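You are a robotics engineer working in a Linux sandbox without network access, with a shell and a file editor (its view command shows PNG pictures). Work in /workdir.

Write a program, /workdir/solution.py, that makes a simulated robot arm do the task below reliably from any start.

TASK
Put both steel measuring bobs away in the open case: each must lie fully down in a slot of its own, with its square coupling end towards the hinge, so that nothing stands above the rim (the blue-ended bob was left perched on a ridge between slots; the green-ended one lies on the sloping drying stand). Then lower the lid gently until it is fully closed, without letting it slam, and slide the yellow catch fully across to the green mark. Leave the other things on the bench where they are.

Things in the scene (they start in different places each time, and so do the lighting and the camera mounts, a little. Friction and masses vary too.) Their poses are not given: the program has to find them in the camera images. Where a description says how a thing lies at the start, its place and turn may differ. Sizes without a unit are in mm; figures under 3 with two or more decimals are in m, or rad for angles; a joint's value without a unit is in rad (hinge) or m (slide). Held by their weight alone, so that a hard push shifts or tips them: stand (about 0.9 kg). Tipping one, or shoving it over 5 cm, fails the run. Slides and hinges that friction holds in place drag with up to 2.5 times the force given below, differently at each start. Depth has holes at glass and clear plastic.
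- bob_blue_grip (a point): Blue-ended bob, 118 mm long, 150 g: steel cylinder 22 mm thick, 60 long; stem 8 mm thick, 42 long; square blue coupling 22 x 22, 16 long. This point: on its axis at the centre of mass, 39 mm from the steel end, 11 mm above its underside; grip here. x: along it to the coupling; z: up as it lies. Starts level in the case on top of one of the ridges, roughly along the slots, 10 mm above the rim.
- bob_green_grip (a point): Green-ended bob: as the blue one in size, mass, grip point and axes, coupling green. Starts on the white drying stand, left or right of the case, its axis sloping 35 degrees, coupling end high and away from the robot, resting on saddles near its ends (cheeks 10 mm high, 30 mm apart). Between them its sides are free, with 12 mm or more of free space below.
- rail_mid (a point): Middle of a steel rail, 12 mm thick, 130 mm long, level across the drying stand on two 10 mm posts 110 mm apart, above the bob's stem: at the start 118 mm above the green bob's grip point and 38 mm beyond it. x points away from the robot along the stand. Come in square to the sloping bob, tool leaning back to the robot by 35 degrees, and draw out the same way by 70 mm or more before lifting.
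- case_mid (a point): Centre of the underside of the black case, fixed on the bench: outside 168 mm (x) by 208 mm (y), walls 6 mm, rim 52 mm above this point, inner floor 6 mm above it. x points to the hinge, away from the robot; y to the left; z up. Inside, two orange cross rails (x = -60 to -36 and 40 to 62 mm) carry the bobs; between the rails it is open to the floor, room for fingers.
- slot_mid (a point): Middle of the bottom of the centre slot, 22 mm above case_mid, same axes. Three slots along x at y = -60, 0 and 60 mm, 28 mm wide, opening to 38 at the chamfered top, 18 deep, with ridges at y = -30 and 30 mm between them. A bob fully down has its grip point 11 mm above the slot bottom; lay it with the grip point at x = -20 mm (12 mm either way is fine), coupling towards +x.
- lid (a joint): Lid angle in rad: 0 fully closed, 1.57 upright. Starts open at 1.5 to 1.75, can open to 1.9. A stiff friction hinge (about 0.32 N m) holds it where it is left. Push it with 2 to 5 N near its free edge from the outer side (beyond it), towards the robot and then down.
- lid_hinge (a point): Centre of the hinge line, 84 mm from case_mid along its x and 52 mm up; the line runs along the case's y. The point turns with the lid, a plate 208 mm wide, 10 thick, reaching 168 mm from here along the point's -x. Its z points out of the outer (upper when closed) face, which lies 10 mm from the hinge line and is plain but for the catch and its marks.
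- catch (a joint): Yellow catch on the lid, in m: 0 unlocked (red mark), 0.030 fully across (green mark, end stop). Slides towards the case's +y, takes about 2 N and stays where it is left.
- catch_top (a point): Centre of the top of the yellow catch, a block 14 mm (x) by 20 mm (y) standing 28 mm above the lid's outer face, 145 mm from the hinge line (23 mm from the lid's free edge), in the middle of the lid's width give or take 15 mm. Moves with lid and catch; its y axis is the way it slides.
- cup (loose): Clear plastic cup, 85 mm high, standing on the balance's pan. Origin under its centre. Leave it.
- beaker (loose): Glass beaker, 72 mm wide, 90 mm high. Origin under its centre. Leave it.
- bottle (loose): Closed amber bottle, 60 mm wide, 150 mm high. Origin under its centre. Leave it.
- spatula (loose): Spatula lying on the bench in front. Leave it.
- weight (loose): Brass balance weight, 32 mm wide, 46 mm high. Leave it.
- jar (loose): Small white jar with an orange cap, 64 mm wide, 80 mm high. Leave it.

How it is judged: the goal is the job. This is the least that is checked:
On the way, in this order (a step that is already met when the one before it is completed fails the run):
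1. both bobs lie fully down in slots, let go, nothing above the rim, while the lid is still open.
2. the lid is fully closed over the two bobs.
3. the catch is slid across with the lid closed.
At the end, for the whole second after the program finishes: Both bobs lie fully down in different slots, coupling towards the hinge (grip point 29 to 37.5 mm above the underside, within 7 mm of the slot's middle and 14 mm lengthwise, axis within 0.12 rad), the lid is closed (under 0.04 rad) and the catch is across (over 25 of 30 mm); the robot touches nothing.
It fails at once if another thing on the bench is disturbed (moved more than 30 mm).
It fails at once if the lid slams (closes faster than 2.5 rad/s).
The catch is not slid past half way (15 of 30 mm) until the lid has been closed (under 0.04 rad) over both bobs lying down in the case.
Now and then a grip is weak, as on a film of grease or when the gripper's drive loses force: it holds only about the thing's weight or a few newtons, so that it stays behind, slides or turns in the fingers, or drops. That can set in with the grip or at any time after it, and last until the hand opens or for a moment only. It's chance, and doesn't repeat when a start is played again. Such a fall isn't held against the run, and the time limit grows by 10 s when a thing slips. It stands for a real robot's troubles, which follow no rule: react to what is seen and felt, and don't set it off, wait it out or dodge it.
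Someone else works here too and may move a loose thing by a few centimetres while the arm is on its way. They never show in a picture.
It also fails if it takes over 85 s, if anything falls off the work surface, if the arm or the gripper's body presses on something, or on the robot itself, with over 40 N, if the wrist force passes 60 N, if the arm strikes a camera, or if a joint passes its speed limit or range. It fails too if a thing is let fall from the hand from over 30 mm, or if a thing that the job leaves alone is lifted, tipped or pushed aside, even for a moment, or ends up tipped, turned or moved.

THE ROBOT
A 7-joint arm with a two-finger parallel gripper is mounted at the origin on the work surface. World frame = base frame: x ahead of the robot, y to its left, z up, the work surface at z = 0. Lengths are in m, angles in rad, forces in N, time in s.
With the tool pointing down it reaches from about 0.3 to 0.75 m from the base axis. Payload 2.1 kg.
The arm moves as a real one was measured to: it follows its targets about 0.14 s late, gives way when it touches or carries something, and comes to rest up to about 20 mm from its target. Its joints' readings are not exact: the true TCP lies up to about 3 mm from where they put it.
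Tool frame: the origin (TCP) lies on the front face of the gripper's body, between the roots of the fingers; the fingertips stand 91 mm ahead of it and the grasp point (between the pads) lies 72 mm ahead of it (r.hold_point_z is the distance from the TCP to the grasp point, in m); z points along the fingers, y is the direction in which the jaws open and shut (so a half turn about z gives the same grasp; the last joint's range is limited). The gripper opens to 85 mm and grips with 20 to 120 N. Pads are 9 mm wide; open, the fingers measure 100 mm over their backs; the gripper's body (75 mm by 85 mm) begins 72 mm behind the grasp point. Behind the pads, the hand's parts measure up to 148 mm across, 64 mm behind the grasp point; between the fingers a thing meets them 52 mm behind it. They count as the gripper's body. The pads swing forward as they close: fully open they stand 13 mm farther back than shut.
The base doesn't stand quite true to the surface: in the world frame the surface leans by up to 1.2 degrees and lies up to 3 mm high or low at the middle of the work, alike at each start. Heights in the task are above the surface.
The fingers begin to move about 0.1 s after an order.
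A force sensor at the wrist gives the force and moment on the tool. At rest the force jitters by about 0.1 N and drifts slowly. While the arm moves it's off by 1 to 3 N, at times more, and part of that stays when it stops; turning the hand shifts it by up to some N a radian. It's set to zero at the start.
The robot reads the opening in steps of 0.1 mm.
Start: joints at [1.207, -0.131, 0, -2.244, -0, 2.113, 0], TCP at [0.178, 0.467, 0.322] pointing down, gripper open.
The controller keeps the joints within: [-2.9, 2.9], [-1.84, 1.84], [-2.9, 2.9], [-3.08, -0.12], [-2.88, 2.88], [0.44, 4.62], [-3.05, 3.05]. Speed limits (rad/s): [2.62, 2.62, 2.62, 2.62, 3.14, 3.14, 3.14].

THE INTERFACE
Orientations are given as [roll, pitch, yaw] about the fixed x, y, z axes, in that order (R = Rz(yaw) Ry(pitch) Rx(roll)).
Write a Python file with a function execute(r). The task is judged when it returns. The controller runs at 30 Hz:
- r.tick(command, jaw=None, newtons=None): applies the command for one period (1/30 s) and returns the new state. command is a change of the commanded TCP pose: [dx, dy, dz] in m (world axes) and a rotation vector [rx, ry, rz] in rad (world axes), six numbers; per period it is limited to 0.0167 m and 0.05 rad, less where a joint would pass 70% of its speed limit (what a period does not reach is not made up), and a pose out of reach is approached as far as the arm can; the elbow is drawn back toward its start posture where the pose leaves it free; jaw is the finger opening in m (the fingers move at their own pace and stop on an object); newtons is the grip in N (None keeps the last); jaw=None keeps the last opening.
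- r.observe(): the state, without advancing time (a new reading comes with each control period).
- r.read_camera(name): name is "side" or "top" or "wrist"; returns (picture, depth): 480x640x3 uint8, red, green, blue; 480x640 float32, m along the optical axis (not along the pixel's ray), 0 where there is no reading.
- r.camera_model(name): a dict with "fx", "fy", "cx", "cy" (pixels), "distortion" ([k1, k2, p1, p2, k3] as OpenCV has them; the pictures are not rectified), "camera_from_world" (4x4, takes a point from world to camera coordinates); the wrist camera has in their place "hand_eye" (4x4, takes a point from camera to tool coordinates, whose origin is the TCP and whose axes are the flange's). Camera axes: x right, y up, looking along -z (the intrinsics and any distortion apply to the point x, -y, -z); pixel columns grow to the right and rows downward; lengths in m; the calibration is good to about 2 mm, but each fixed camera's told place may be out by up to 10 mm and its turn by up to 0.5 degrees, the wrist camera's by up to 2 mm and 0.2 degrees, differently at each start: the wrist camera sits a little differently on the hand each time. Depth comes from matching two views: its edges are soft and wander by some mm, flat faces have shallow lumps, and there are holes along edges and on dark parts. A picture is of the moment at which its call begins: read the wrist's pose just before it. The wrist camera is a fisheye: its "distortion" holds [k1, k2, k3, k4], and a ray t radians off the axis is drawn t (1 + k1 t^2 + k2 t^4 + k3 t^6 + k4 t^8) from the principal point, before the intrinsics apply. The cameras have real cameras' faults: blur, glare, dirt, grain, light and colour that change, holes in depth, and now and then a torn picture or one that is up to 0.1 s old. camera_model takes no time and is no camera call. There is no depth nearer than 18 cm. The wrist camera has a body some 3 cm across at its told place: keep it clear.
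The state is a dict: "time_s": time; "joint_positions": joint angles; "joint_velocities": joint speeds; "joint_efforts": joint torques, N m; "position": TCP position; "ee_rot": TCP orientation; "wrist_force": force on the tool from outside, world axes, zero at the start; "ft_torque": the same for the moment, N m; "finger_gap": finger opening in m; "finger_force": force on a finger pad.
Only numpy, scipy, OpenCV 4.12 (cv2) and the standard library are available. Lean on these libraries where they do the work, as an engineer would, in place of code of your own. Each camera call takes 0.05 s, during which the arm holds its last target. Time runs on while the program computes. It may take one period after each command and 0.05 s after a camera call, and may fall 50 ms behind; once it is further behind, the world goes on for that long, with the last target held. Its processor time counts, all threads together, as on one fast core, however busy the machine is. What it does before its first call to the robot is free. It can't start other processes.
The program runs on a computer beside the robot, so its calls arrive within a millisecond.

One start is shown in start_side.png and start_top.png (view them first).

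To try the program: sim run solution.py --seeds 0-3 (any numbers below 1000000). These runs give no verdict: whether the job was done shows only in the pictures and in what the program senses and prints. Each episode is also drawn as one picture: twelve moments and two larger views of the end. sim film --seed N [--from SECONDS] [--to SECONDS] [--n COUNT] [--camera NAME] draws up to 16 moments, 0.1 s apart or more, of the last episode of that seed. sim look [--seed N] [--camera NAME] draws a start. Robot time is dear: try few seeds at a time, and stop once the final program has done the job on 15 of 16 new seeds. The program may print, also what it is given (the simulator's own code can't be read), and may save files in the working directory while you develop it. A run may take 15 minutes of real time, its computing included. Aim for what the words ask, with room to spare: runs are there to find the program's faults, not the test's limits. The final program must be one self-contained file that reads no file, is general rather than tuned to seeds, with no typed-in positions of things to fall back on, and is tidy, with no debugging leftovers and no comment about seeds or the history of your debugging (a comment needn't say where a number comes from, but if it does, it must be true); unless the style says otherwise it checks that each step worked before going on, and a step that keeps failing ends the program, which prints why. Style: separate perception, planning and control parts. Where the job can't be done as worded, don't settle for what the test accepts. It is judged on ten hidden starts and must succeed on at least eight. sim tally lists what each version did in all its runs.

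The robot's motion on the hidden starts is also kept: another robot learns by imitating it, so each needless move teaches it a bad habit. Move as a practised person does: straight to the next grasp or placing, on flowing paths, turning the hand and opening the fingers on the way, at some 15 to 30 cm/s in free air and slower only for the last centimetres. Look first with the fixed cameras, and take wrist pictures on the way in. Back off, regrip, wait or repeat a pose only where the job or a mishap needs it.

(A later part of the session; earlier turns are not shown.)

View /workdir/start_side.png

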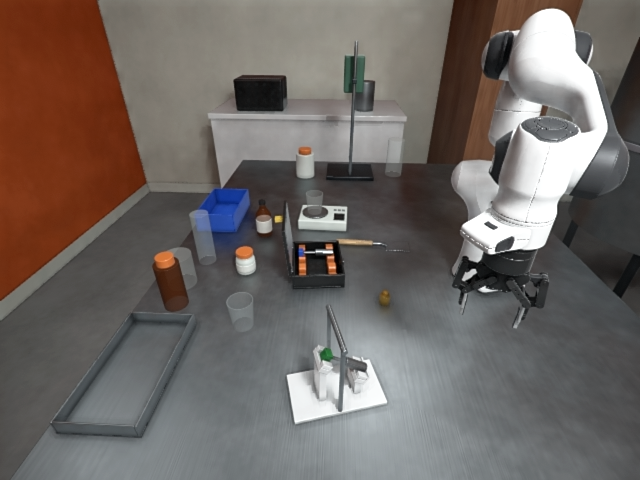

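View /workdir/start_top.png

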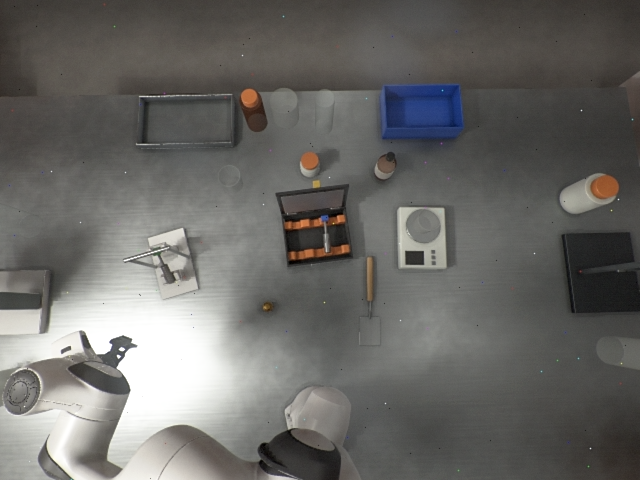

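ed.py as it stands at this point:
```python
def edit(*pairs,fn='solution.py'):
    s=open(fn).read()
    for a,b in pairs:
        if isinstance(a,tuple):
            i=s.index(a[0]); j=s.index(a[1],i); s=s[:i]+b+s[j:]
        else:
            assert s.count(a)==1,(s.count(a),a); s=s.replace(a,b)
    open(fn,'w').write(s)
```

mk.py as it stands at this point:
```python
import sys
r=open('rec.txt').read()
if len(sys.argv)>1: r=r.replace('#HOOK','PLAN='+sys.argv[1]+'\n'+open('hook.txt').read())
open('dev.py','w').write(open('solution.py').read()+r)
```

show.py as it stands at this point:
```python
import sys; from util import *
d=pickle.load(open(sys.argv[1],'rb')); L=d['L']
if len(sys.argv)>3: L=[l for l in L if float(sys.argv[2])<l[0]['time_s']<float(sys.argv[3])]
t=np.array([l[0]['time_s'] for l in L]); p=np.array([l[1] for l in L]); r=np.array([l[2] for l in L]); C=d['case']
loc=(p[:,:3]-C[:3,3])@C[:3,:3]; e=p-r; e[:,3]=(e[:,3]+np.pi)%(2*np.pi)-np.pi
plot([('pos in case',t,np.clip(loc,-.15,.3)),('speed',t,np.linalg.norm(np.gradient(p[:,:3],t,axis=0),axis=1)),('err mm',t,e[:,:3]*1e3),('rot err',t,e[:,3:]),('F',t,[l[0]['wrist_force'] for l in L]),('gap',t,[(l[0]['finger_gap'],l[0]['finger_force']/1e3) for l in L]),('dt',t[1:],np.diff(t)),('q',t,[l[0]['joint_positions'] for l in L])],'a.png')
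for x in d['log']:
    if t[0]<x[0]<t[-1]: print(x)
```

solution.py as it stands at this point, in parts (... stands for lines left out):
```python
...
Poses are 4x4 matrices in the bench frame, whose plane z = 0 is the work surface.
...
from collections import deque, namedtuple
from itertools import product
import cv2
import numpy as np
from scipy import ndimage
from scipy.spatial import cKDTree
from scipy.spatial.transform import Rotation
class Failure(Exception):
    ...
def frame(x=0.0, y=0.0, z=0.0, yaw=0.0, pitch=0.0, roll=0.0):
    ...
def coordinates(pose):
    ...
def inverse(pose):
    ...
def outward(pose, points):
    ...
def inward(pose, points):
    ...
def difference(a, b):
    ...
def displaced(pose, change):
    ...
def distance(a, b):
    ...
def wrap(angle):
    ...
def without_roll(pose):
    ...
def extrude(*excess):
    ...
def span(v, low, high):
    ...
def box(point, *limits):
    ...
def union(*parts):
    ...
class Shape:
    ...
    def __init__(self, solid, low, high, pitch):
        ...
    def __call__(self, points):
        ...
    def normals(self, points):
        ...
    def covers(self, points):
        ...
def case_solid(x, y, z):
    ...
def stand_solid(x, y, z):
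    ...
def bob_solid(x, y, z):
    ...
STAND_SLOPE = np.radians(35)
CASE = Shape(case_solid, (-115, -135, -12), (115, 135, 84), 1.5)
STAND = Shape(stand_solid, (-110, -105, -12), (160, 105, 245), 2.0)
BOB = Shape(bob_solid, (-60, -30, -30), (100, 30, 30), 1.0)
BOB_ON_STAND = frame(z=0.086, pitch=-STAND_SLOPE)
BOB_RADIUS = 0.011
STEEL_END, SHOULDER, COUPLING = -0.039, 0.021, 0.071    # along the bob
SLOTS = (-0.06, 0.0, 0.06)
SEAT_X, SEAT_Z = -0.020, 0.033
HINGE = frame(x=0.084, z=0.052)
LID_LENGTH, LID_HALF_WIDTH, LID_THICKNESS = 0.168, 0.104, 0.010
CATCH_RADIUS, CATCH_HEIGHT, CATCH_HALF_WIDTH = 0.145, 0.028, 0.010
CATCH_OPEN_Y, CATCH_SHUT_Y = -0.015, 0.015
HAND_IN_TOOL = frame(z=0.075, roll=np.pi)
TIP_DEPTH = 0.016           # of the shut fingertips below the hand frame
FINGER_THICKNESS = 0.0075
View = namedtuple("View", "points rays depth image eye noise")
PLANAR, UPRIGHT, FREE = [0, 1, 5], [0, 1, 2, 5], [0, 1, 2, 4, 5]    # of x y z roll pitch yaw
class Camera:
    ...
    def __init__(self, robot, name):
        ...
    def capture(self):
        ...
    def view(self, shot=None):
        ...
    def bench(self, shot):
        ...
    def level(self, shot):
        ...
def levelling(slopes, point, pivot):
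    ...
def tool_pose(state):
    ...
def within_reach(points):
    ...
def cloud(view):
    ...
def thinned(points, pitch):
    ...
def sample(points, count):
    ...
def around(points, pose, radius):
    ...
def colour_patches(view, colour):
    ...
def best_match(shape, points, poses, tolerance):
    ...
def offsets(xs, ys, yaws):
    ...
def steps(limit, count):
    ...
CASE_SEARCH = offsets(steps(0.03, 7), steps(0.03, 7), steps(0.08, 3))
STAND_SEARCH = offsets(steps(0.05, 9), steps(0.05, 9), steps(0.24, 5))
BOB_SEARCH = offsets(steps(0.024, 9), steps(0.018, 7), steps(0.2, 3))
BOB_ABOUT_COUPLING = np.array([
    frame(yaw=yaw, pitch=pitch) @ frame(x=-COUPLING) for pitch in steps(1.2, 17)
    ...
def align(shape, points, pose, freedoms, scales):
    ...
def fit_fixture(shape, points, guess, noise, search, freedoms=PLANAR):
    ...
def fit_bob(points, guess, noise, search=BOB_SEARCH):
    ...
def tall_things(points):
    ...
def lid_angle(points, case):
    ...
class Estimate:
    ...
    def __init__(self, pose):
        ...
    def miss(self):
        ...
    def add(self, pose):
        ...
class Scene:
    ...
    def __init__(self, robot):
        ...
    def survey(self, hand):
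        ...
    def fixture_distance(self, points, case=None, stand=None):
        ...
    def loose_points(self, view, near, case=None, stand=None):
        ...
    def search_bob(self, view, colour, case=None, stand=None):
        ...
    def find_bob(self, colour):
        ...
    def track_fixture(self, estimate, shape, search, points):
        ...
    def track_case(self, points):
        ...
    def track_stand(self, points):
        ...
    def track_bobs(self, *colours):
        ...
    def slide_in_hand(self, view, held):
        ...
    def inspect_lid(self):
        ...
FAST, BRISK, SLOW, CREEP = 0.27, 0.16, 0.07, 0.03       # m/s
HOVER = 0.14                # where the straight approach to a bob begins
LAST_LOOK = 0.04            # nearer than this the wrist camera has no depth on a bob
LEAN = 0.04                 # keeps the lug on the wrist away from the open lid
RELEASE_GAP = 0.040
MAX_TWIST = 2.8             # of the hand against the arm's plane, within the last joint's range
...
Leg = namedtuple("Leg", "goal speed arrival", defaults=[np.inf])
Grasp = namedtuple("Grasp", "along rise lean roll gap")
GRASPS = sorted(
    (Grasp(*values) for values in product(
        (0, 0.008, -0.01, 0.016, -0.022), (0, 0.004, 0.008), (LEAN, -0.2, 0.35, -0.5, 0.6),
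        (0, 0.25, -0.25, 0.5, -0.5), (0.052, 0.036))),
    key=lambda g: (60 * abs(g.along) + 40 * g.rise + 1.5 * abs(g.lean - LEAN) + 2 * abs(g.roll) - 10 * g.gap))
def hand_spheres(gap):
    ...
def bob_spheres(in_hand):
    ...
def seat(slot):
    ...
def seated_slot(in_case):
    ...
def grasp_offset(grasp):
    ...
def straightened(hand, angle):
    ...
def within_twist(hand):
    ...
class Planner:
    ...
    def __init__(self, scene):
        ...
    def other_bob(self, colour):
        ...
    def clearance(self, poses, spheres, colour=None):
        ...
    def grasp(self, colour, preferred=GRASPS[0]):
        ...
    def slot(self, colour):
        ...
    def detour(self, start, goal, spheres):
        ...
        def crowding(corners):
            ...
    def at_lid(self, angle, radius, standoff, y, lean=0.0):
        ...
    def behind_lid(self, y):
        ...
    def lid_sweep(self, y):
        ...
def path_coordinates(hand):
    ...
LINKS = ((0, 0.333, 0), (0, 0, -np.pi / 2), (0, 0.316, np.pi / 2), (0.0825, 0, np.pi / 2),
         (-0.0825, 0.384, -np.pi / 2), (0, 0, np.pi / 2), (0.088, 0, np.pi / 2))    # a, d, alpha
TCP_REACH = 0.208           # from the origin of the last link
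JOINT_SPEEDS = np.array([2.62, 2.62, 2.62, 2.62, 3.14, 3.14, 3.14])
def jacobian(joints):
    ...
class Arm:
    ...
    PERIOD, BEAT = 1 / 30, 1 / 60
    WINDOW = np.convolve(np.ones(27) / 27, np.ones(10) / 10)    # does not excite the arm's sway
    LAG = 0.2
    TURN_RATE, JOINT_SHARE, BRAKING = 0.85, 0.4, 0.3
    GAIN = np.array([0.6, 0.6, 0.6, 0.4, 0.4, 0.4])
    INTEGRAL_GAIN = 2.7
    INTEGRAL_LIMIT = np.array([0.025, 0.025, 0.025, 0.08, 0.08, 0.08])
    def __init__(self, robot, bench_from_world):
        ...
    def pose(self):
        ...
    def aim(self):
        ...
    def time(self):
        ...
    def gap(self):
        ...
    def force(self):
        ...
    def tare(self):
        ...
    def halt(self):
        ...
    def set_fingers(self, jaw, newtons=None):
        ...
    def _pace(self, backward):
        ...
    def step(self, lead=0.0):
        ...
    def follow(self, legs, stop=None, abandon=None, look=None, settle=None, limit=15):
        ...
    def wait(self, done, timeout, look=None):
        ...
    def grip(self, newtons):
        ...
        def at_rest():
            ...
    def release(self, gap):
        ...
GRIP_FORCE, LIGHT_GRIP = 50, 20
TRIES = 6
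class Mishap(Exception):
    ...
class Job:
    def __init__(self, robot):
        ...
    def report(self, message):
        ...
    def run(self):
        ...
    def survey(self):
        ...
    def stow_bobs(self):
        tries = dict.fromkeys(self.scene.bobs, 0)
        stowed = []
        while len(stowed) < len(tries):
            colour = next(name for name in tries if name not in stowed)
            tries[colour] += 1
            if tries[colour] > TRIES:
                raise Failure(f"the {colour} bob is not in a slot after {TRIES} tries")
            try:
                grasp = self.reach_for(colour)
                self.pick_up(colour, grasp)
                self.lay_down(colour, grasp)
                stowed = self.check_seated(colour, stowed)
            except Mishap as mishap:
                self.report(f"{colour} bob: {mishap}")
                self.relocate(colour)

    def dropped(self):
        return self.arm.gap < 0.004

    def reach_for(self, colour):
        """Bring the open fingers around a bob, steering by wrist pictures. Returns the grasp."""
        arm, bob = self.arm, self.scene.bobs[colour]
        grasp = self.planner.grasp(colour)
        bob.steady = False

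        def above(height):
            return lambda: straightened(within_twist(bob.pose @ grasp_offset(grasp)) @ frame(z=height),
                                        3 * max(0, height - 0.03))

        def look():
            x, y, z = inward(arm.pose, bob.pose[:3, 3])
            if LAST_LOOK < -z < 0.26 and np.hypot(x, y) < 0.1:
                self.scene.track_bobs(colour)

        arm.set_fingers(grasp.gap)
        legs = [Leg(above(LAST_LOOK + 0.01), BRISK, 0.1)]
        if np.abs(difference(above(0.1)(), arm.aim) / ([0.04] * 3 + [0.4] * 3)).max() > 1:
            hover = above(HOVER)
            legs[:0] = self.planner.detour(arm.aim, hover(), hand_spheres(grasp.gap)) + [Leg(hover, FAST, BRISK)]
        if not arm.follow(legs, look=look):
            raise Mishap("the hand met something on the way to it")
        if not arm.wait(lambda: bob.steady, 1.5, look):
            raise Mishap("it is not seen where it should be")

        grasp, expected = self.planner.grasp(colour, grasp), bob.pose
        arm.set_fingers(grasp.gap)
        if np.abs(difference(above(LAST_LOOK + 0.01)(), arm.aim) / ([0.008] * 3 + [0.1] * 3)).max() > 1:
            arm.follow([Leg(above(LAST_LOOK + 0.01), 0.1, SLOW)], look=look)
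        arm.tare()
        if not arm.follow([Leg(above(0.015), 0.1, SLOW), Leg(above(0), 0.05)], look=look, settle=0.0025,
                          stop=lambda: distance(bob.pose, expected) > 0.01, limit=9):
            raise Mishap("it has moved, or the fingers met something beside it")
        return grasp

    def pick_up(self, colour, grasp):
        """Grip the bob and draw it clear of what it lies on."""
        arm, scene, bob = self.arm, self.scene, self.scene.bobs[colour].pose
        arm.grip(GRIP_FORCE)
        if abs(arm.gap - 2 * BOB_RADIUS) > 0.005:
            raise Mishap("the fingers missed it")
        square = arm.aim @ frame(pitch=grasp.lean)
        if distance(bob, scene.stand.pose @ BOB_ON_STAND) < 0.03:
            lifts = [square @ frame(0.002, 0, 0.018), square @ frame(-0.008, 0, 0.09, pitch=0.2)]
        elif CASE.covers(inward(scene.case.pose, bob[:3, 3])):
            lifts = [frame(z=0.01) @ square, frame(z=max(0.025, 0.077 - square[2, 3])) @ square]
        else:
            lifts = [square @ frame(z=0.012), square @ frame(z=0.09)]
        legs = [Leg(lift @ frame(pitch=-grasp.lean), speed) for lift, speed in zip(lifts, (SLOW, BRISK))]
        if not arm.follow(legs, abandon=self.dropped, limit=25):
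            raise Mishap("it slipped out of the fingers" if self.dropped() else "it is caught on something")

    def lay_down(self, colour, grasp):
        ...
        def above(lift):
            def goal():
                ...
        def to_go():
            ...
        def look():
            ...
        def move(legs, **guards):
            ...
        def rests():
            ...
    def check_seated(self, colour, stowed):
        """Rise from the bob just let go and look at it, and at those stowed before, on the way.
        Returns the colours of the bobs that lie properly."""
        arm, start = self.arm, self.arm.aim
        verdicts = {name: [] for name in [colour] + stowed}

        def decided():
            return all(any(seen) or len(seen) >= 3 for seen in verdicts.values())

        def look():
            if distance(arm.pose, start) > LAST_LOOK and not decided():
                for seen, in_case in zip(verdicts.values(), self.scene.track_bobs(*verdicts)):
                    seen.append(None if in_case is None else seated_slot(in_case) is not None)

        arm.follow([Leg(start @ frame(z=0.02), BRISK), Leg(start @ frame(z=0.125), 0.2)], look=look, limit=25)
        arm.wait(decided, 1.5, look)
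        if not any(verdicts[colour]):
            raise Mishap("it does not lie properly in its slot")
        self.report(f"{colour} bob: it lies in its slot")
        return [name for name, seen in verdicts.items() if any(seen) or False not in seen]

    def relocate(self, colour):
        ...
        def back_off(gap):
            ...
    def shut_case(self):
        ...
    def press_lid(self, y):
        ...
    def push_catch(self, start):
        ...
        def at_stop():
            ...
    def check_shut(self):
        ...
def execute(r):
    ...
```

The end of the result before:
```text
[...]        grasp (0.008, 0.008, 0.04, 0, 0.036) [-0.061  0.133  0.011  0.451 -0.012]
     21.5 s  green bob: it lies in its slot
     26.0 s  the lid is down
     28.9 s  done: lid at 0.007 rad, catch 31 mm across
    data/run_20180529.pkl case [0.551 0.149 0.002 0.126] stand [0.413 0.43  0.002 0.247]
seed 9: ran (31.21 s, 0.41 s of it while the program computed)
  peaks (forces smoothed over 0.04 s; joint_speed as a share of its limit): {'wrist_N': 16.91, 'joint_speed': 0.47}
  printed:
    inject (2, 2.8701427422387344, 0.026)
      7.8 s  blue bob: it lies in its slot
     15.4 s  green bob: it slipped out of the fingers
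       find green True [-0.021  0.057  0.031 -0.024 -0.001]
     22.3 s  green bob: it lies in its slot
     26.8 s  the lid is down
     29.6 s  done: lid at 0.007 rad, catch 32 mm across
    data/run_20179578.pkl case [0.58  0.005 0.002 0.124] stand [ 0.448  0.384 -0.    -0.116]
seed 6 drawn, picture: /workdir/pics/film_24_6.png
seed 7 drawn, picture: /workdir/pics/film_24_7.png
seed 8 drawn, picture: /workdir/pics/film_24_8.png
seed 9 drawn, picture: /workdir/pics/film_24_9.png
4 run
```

```bash
cd /workdir; cat > e9.py <<'E'
from ed import edit
edit(
('if abs(arm.gap - 2 * BOB_RADIUS) > 0.005:','if not 0.014 < arm.gap < 0.028:'),
('''                grasp = self.reach_for(colour)
                self.pick_up(colour, grasp)
                self.lay_down(colour, grasp)
                stowed = self.check_seated(colour, stowed)
''','''                if seated_slot(inverse(self.scene.case.pose) @ self.scene.bobs[colour].pose) is None:
                    grasp = self.reach_for(colour)
                    self.pick_up(colour, grasp)
                    self.lay_down(colour, grasp)
                stowed = self.check_seated(colour, stowed)
'''),
('''    def reach_for(self''','''    def in_view(self, colour):
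        x, y, z = inward(self.arm.pose, self.scene.bobs[colour].pose[:3, 3])
        return LAST_LOOK < -z < 0.26 and np.hypot(x, y) < 0.1

    def reach_for(self'''),
('''            x, y, z = inward(arm.pose, bob.pose[:3, 3])
            if LAST_LOOK < -z < 0.26 and np.hypot(x, y) < 0.1:
''','''            if self.in_view(colour):
'''),
('''        """Rise from the bob just let go and look at it, and at those stowed before, on the way.
        Returns the colours of the bobs that lie properly."""
        arm, start = self.arm, self.arm.aim
''','''        """Look at a bob in its slot, and at those stowed before, while rising from it.
        Returns the colours of the bobs that lie properly."""
        arm, bob = self.arm, self.scene.bobs[colour].pose
        if distance(arm.aim, bob) < 0.07:
            legs = [Leg(arm.aim @ frame(z=0.02), BRISK), Leg(arm.aim @ frame(z=0.125), 0.2)]
        else:
            lookout = bob @ frame(z=HOVER)
            legs = self.planner.detour(arm.aim, lookout, hand_spheres(RELEASE_GAP)) + [Leg(lookout, FAST)]
'''),
('if distance(arm.pose, start) > LAST_LOOK and not decided():','if self.in_view(colour) and not decided():'),
('arm.follow([Leg(start @ frame(z=0.02), BRISK), Leg(start @ frame(z=0.125), 0.2)], look=look, limit=25)','arm.follow(legs, look=look, limit=25)'),
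)
edit(("w[2]),w[3])","w[2]),np.random.default_rng().uniform(w[3],w[4]),w[5])"),("n,dt,gap=","n,dt,gap,dur="),("<dt+.35: _st['done']=1; return gap,newtons","<dt+dur and jaw==0: _st['done']=1; return gap,newtons"),fn='hook.txt')
E
python e9.py; sim film --seed 6 --from 12 --to 23 --n 16 --camera side; python mk.py "[(1,.5,1.1,.026,.026,.35),(2,.6,2.,.0212,.022,1.),(2,.6,2.,.0212,.022,2.5)]"; sim run dev.py --seeds 10-13
```

```text
picture: /workdir/pics/part_0_6.png
seed 10: ran (39.68 s, 0.5 s of it while the program computed)
  peaks (forces smoothed over 0.04 s; joint_speed as a share of its limit): {'wrist_N': 14.6, 'joint_speed': 0.52}
  printed:
    inject (2, 0.9362237266152457, 0.0218752064054367, 2.5)
      8.0 s  blue bob: it lies in its slot
     16.0 s  green bob: it slipped out of the fingers
       find green True [-3.310e-01  3.750e-01  1.100e-02 -3.095e+00  1.000e-03]
       grasp (0, 0.008, 0.04, 0, 0.052) [-3.310e-01  3.750e-01  1.100e-02 -3.095e+00  1.000e-03]
       grasp (0, 0.008, 0.04, 0, 0.052) [-0.337  0.379  0.007 -3.063  0.004]
     30.5 s  green bob: it lies in its slot
     35.1 s  the lid is down
     38.0 s  done: lid at 0.005 rad, catch 32 mm across
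    data/run_20368410.pkl case [ 0.572 -0.101  0.005 -0.153] stand [ 0.445  0.311  0.002 -0.019]
seed 11: ran (24.72 s, 0.24 s of it while the program computed)
  peaks (forces smoothed over 0.04 s; joint_speed as a share of its limit): {'wrist_N': 19.62, 'joint_speed': 0.42}
  printed:
    inject (1, 0.947934183199883, 0.026, 0.35)
      6.4 s  blue bob: it touched down early; easing it in
      7.4 s  blue bob: it lies in its slot
     16.0 s  green bob: it lies in its slot
     20.3 s  the lid is down
     23.3 s  done: lid at 0.007 rad, catch 32 mm across
    data/run_20309609.pkl case [ 0.584 -0.007  0.004 -0.205] stand [ 0.536  0.286  0.003 -0.082]
seed 12: ran (24.87 s, 0.23 s of it while the program computed)
  peaks (forces smoothed over 0.04 s; joint_speed as a share of its limit): {'wrist_N': 20.03, 'joint_speed': 0.41}
  printed:
    inject (2, 1.9437817542562135, 0.021389278613036418, 1.0)
      7.4 s  blue bob: it lies in its slot
     15.8 s  green bob: it lies in its slot
     20.4 s  the lid is down
     23.4 s  done: lid at 0.005 rad, catch 32 mm across
    data/run_20313247.pkl case [ 0.509  0.029  0.002 -0.141] stand [ 0.536  0.311 -0.001 -0.033]
seed 13: ran (24.0 s, 0.25 s of it while the program computed)
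  peaks (forces smoothed over 0.04 s; joint_speed as a share of its limit): {'wrist_N': 18.49, 'joint_speed': 0.42}
  printed:
    inject (1, 0.785843423794929, 0.026, 0.35)
      5.7 s  blue bob: it touched down early; easing it in
      6.7 s  blue bob: it lies in its slot
     15.2 s  green bob: it lies in its slot
     19.6 s  the lid is down
     22.5 s  done: lid at 0.007 rad, catch 33 mm across
    data/run_20309915.pkl case [ 0.528  0.145  0.002 -0.103] stand [ 0.369  0.424  0.    -0.025]
seed 10 drawn, picture: /workdir/pics/film_28_10.png
seed 11 drawn, picture: /workdir/pics/film_28_11.png
seed 12 drawn, picture: /workdir/pics/film_28_12.png
seed 13 drawn, picture: /workdir/pics/film_28_13.png
4 run
```

View /workdir/pics/part_0_6.png

```bash
cd /workdir; python show.py data/run_20368410.pkl 10 32; sim film --seed 10 --from 13 --to 30 --n 16 --camera side; sim tally
```

View /workdir/a.png

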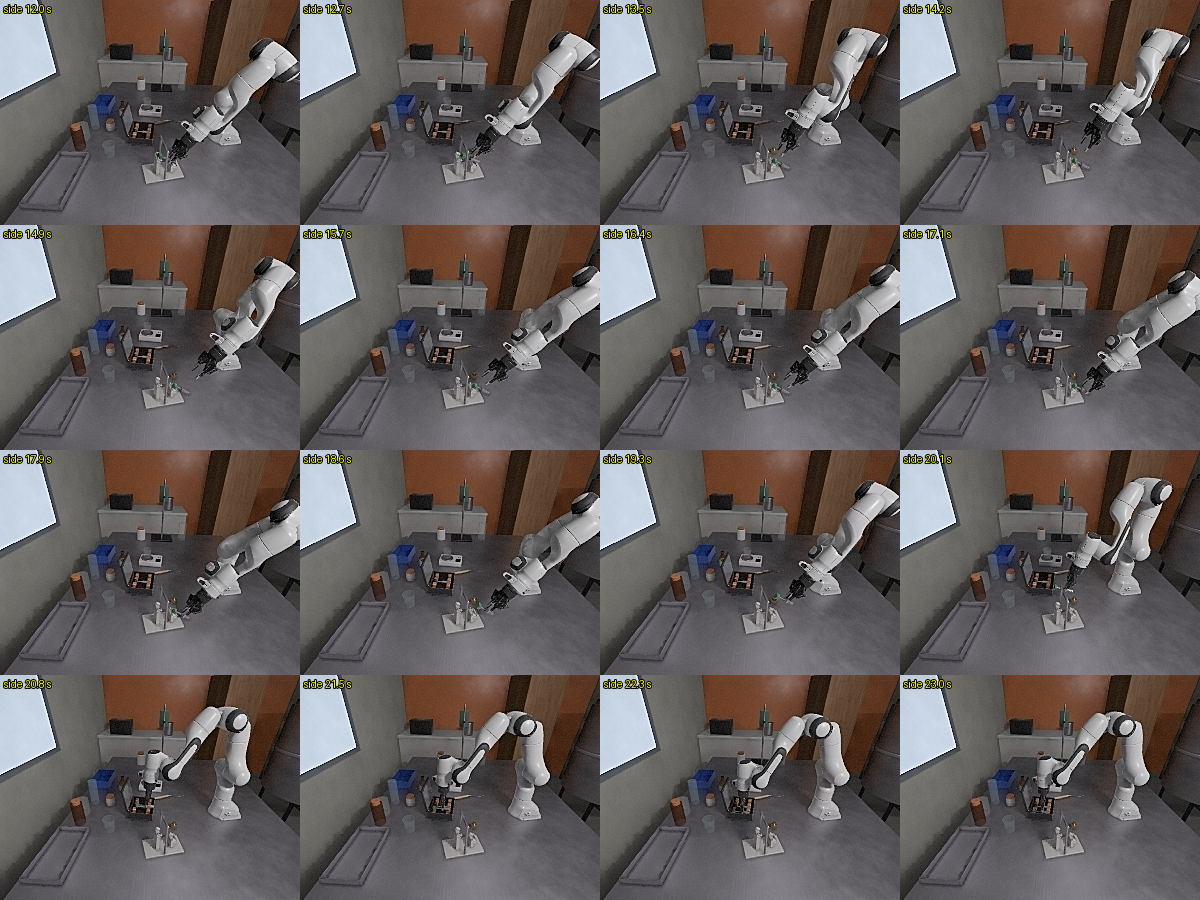

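```text
(10.14, 'green', [-0.1874, 0.3854, 0.0821, 0.1235, -0.6182], True)
(10.36, 'green', [-0.1874, 0.3853, 0.0821, 0.1458, -0.6127], True)
(10.57, 'green', [-0.1877, 0.385, 0.082, 0.1301, -0.614], True)
(10.79, 'green', [-0.188, 0.3849, 0.0818, 0.1285, -0.6148], True)
(11.01, 'green', [-0.1885, 0.3845, 0.0814, 0.1298, -0.6138], True)
(11.22, 'green', [-0.1888, 0.3843, 0.0812, 0.1329, -0.6115], True)
(13.53, 'slide', np.float64(-0.0005318360025316354))
(13.74, 'slide', np.float64(0.0063131490359089465))
(13.96, 'slide', None)
(14.18, 'slide', np.float64(0.031953707496086746))
(14.39, 'slide', np.float64(0.031953707496086774))
(14.61, 'slide', np.float64(0.031953707496086746))
(14.82, 'slide', np.float64(0.03195370749608683))
(15.04, 'slide', np.float64(0.03195370749608687))
(15.26, 'slide', np.float64(0.0319537074960868))
(15.47, 'slide', np.float64(0.0319537074960869))
(15.69, 'slide', np.float64(0.03195370749608684))
(20.79, 'green', None, False)
(21.01, 'green', None, False)
(21.23, 'green', [-0.3368, 0.3791, 0.007, -3.0644, 0.0024], False)
(21.44, 'green', [-0.3375, 0.379, 0.0067, -3.0632, 0.0062], True)
(21.66, 'green', [-0.3375, 0.3787, 0.0066, -3.0604, 0.0026], True)
(21.88, 'green', [-0.3373, 0.3783, 0.0066, -3.0568, 0.005], True)
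(22.09, 'green', [-0.3372, 0.378, 0.0067, -3.0587, 0.0034], True)
(22.31, 'green', [-0.3368, 0.3777, 0.0067, -3.0595, 0.0031], True)
(24.64, 'slide', np.float64(-0.0011376598715932135))
(24.86, 'slide', np.float64(-0.0011376598715932065))
(25.07, 'slide', np.float64(-0.0011376598715932482))
(25.29, 'slide', np.float64(-0.0011376598715932482))
(25.51, 'slide', np.float64(-0.0011376598715931857))
(25.73, 'slide', np.float64(-0.0011376598715932343))
(25.94, 'slide', np.float64(-0.001137659871593255))
(26.16, 'slide', np.float64(-0.001137659871593165))
(26.38, 'slide', np.float64(-0.0011376598715931996))
(26.59, 'slide', np.float64(-0.001137659871593158))
(26.81, 'slide', np.float64(-0.0011376598715932482))
(27.02, 'slide', np.float64(-0.0011376598715932065))
(27.24, 'slide', np.float64(-0.001174582978512917))
(27.46, 'slide', np.float64(-0.0011376598715932343))
(27.68, 'slide', np.float64(-0.0011745829785129655))
(27.89, 'slide', np.float64(-0.0011376598715932412))
(28.11, 'slide', np.float64(-0.0011547761547620258))
(28.32, 'slide', np.float64(-0.0011376598715934286))
(28.54, 'slide', np.float64(-0.001137659871593276))
(30.44, 'green', [-0.0188, 0.0602, 0.0323, 0.0027, -0.0093], False)
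(30.44, 'blue', [-0.0258, -0.0005, 0.0324, 0.0031, -0.0096], True)
picture: /workdir/pics/part_1_10.png
version 1, grab.py: 12 runs, on seeds 0-11; peak wrist force 0 N, highest fall 0 mm, largest shift of a thing to be left alone 0 mm
version 2, probe.py: 2 runs, on seeds 2-3; peak wrist force 2 N, highest fall 0 mm, largest shift of a thing to be left alone 0 mm
version 3, dev.py: 2 runs, on seeds 2-3; peak wrist force 44 N, highest fall 0 mm, largest shift of a thing to be left alone 10 mm
version 4, dev.py: 4 runs, on seeds 2-5; peak wrist force 22 N, highest fall 0 mm, largest shift of a thing to be left alone 1 mm
version 5, dev.py: 4 runs, on seeds 6-9; peak wrist force 19 N, highest fall 93 mm, largest shift of a thing to be left alone 1 mm
version 6, dev.py: 4 runs, on seeds 10-13; peak wrist force 20 N, highest fall 31 mm, largest shift of a thing to be left alone 3 mm
The program as it stands hasn't run.
```

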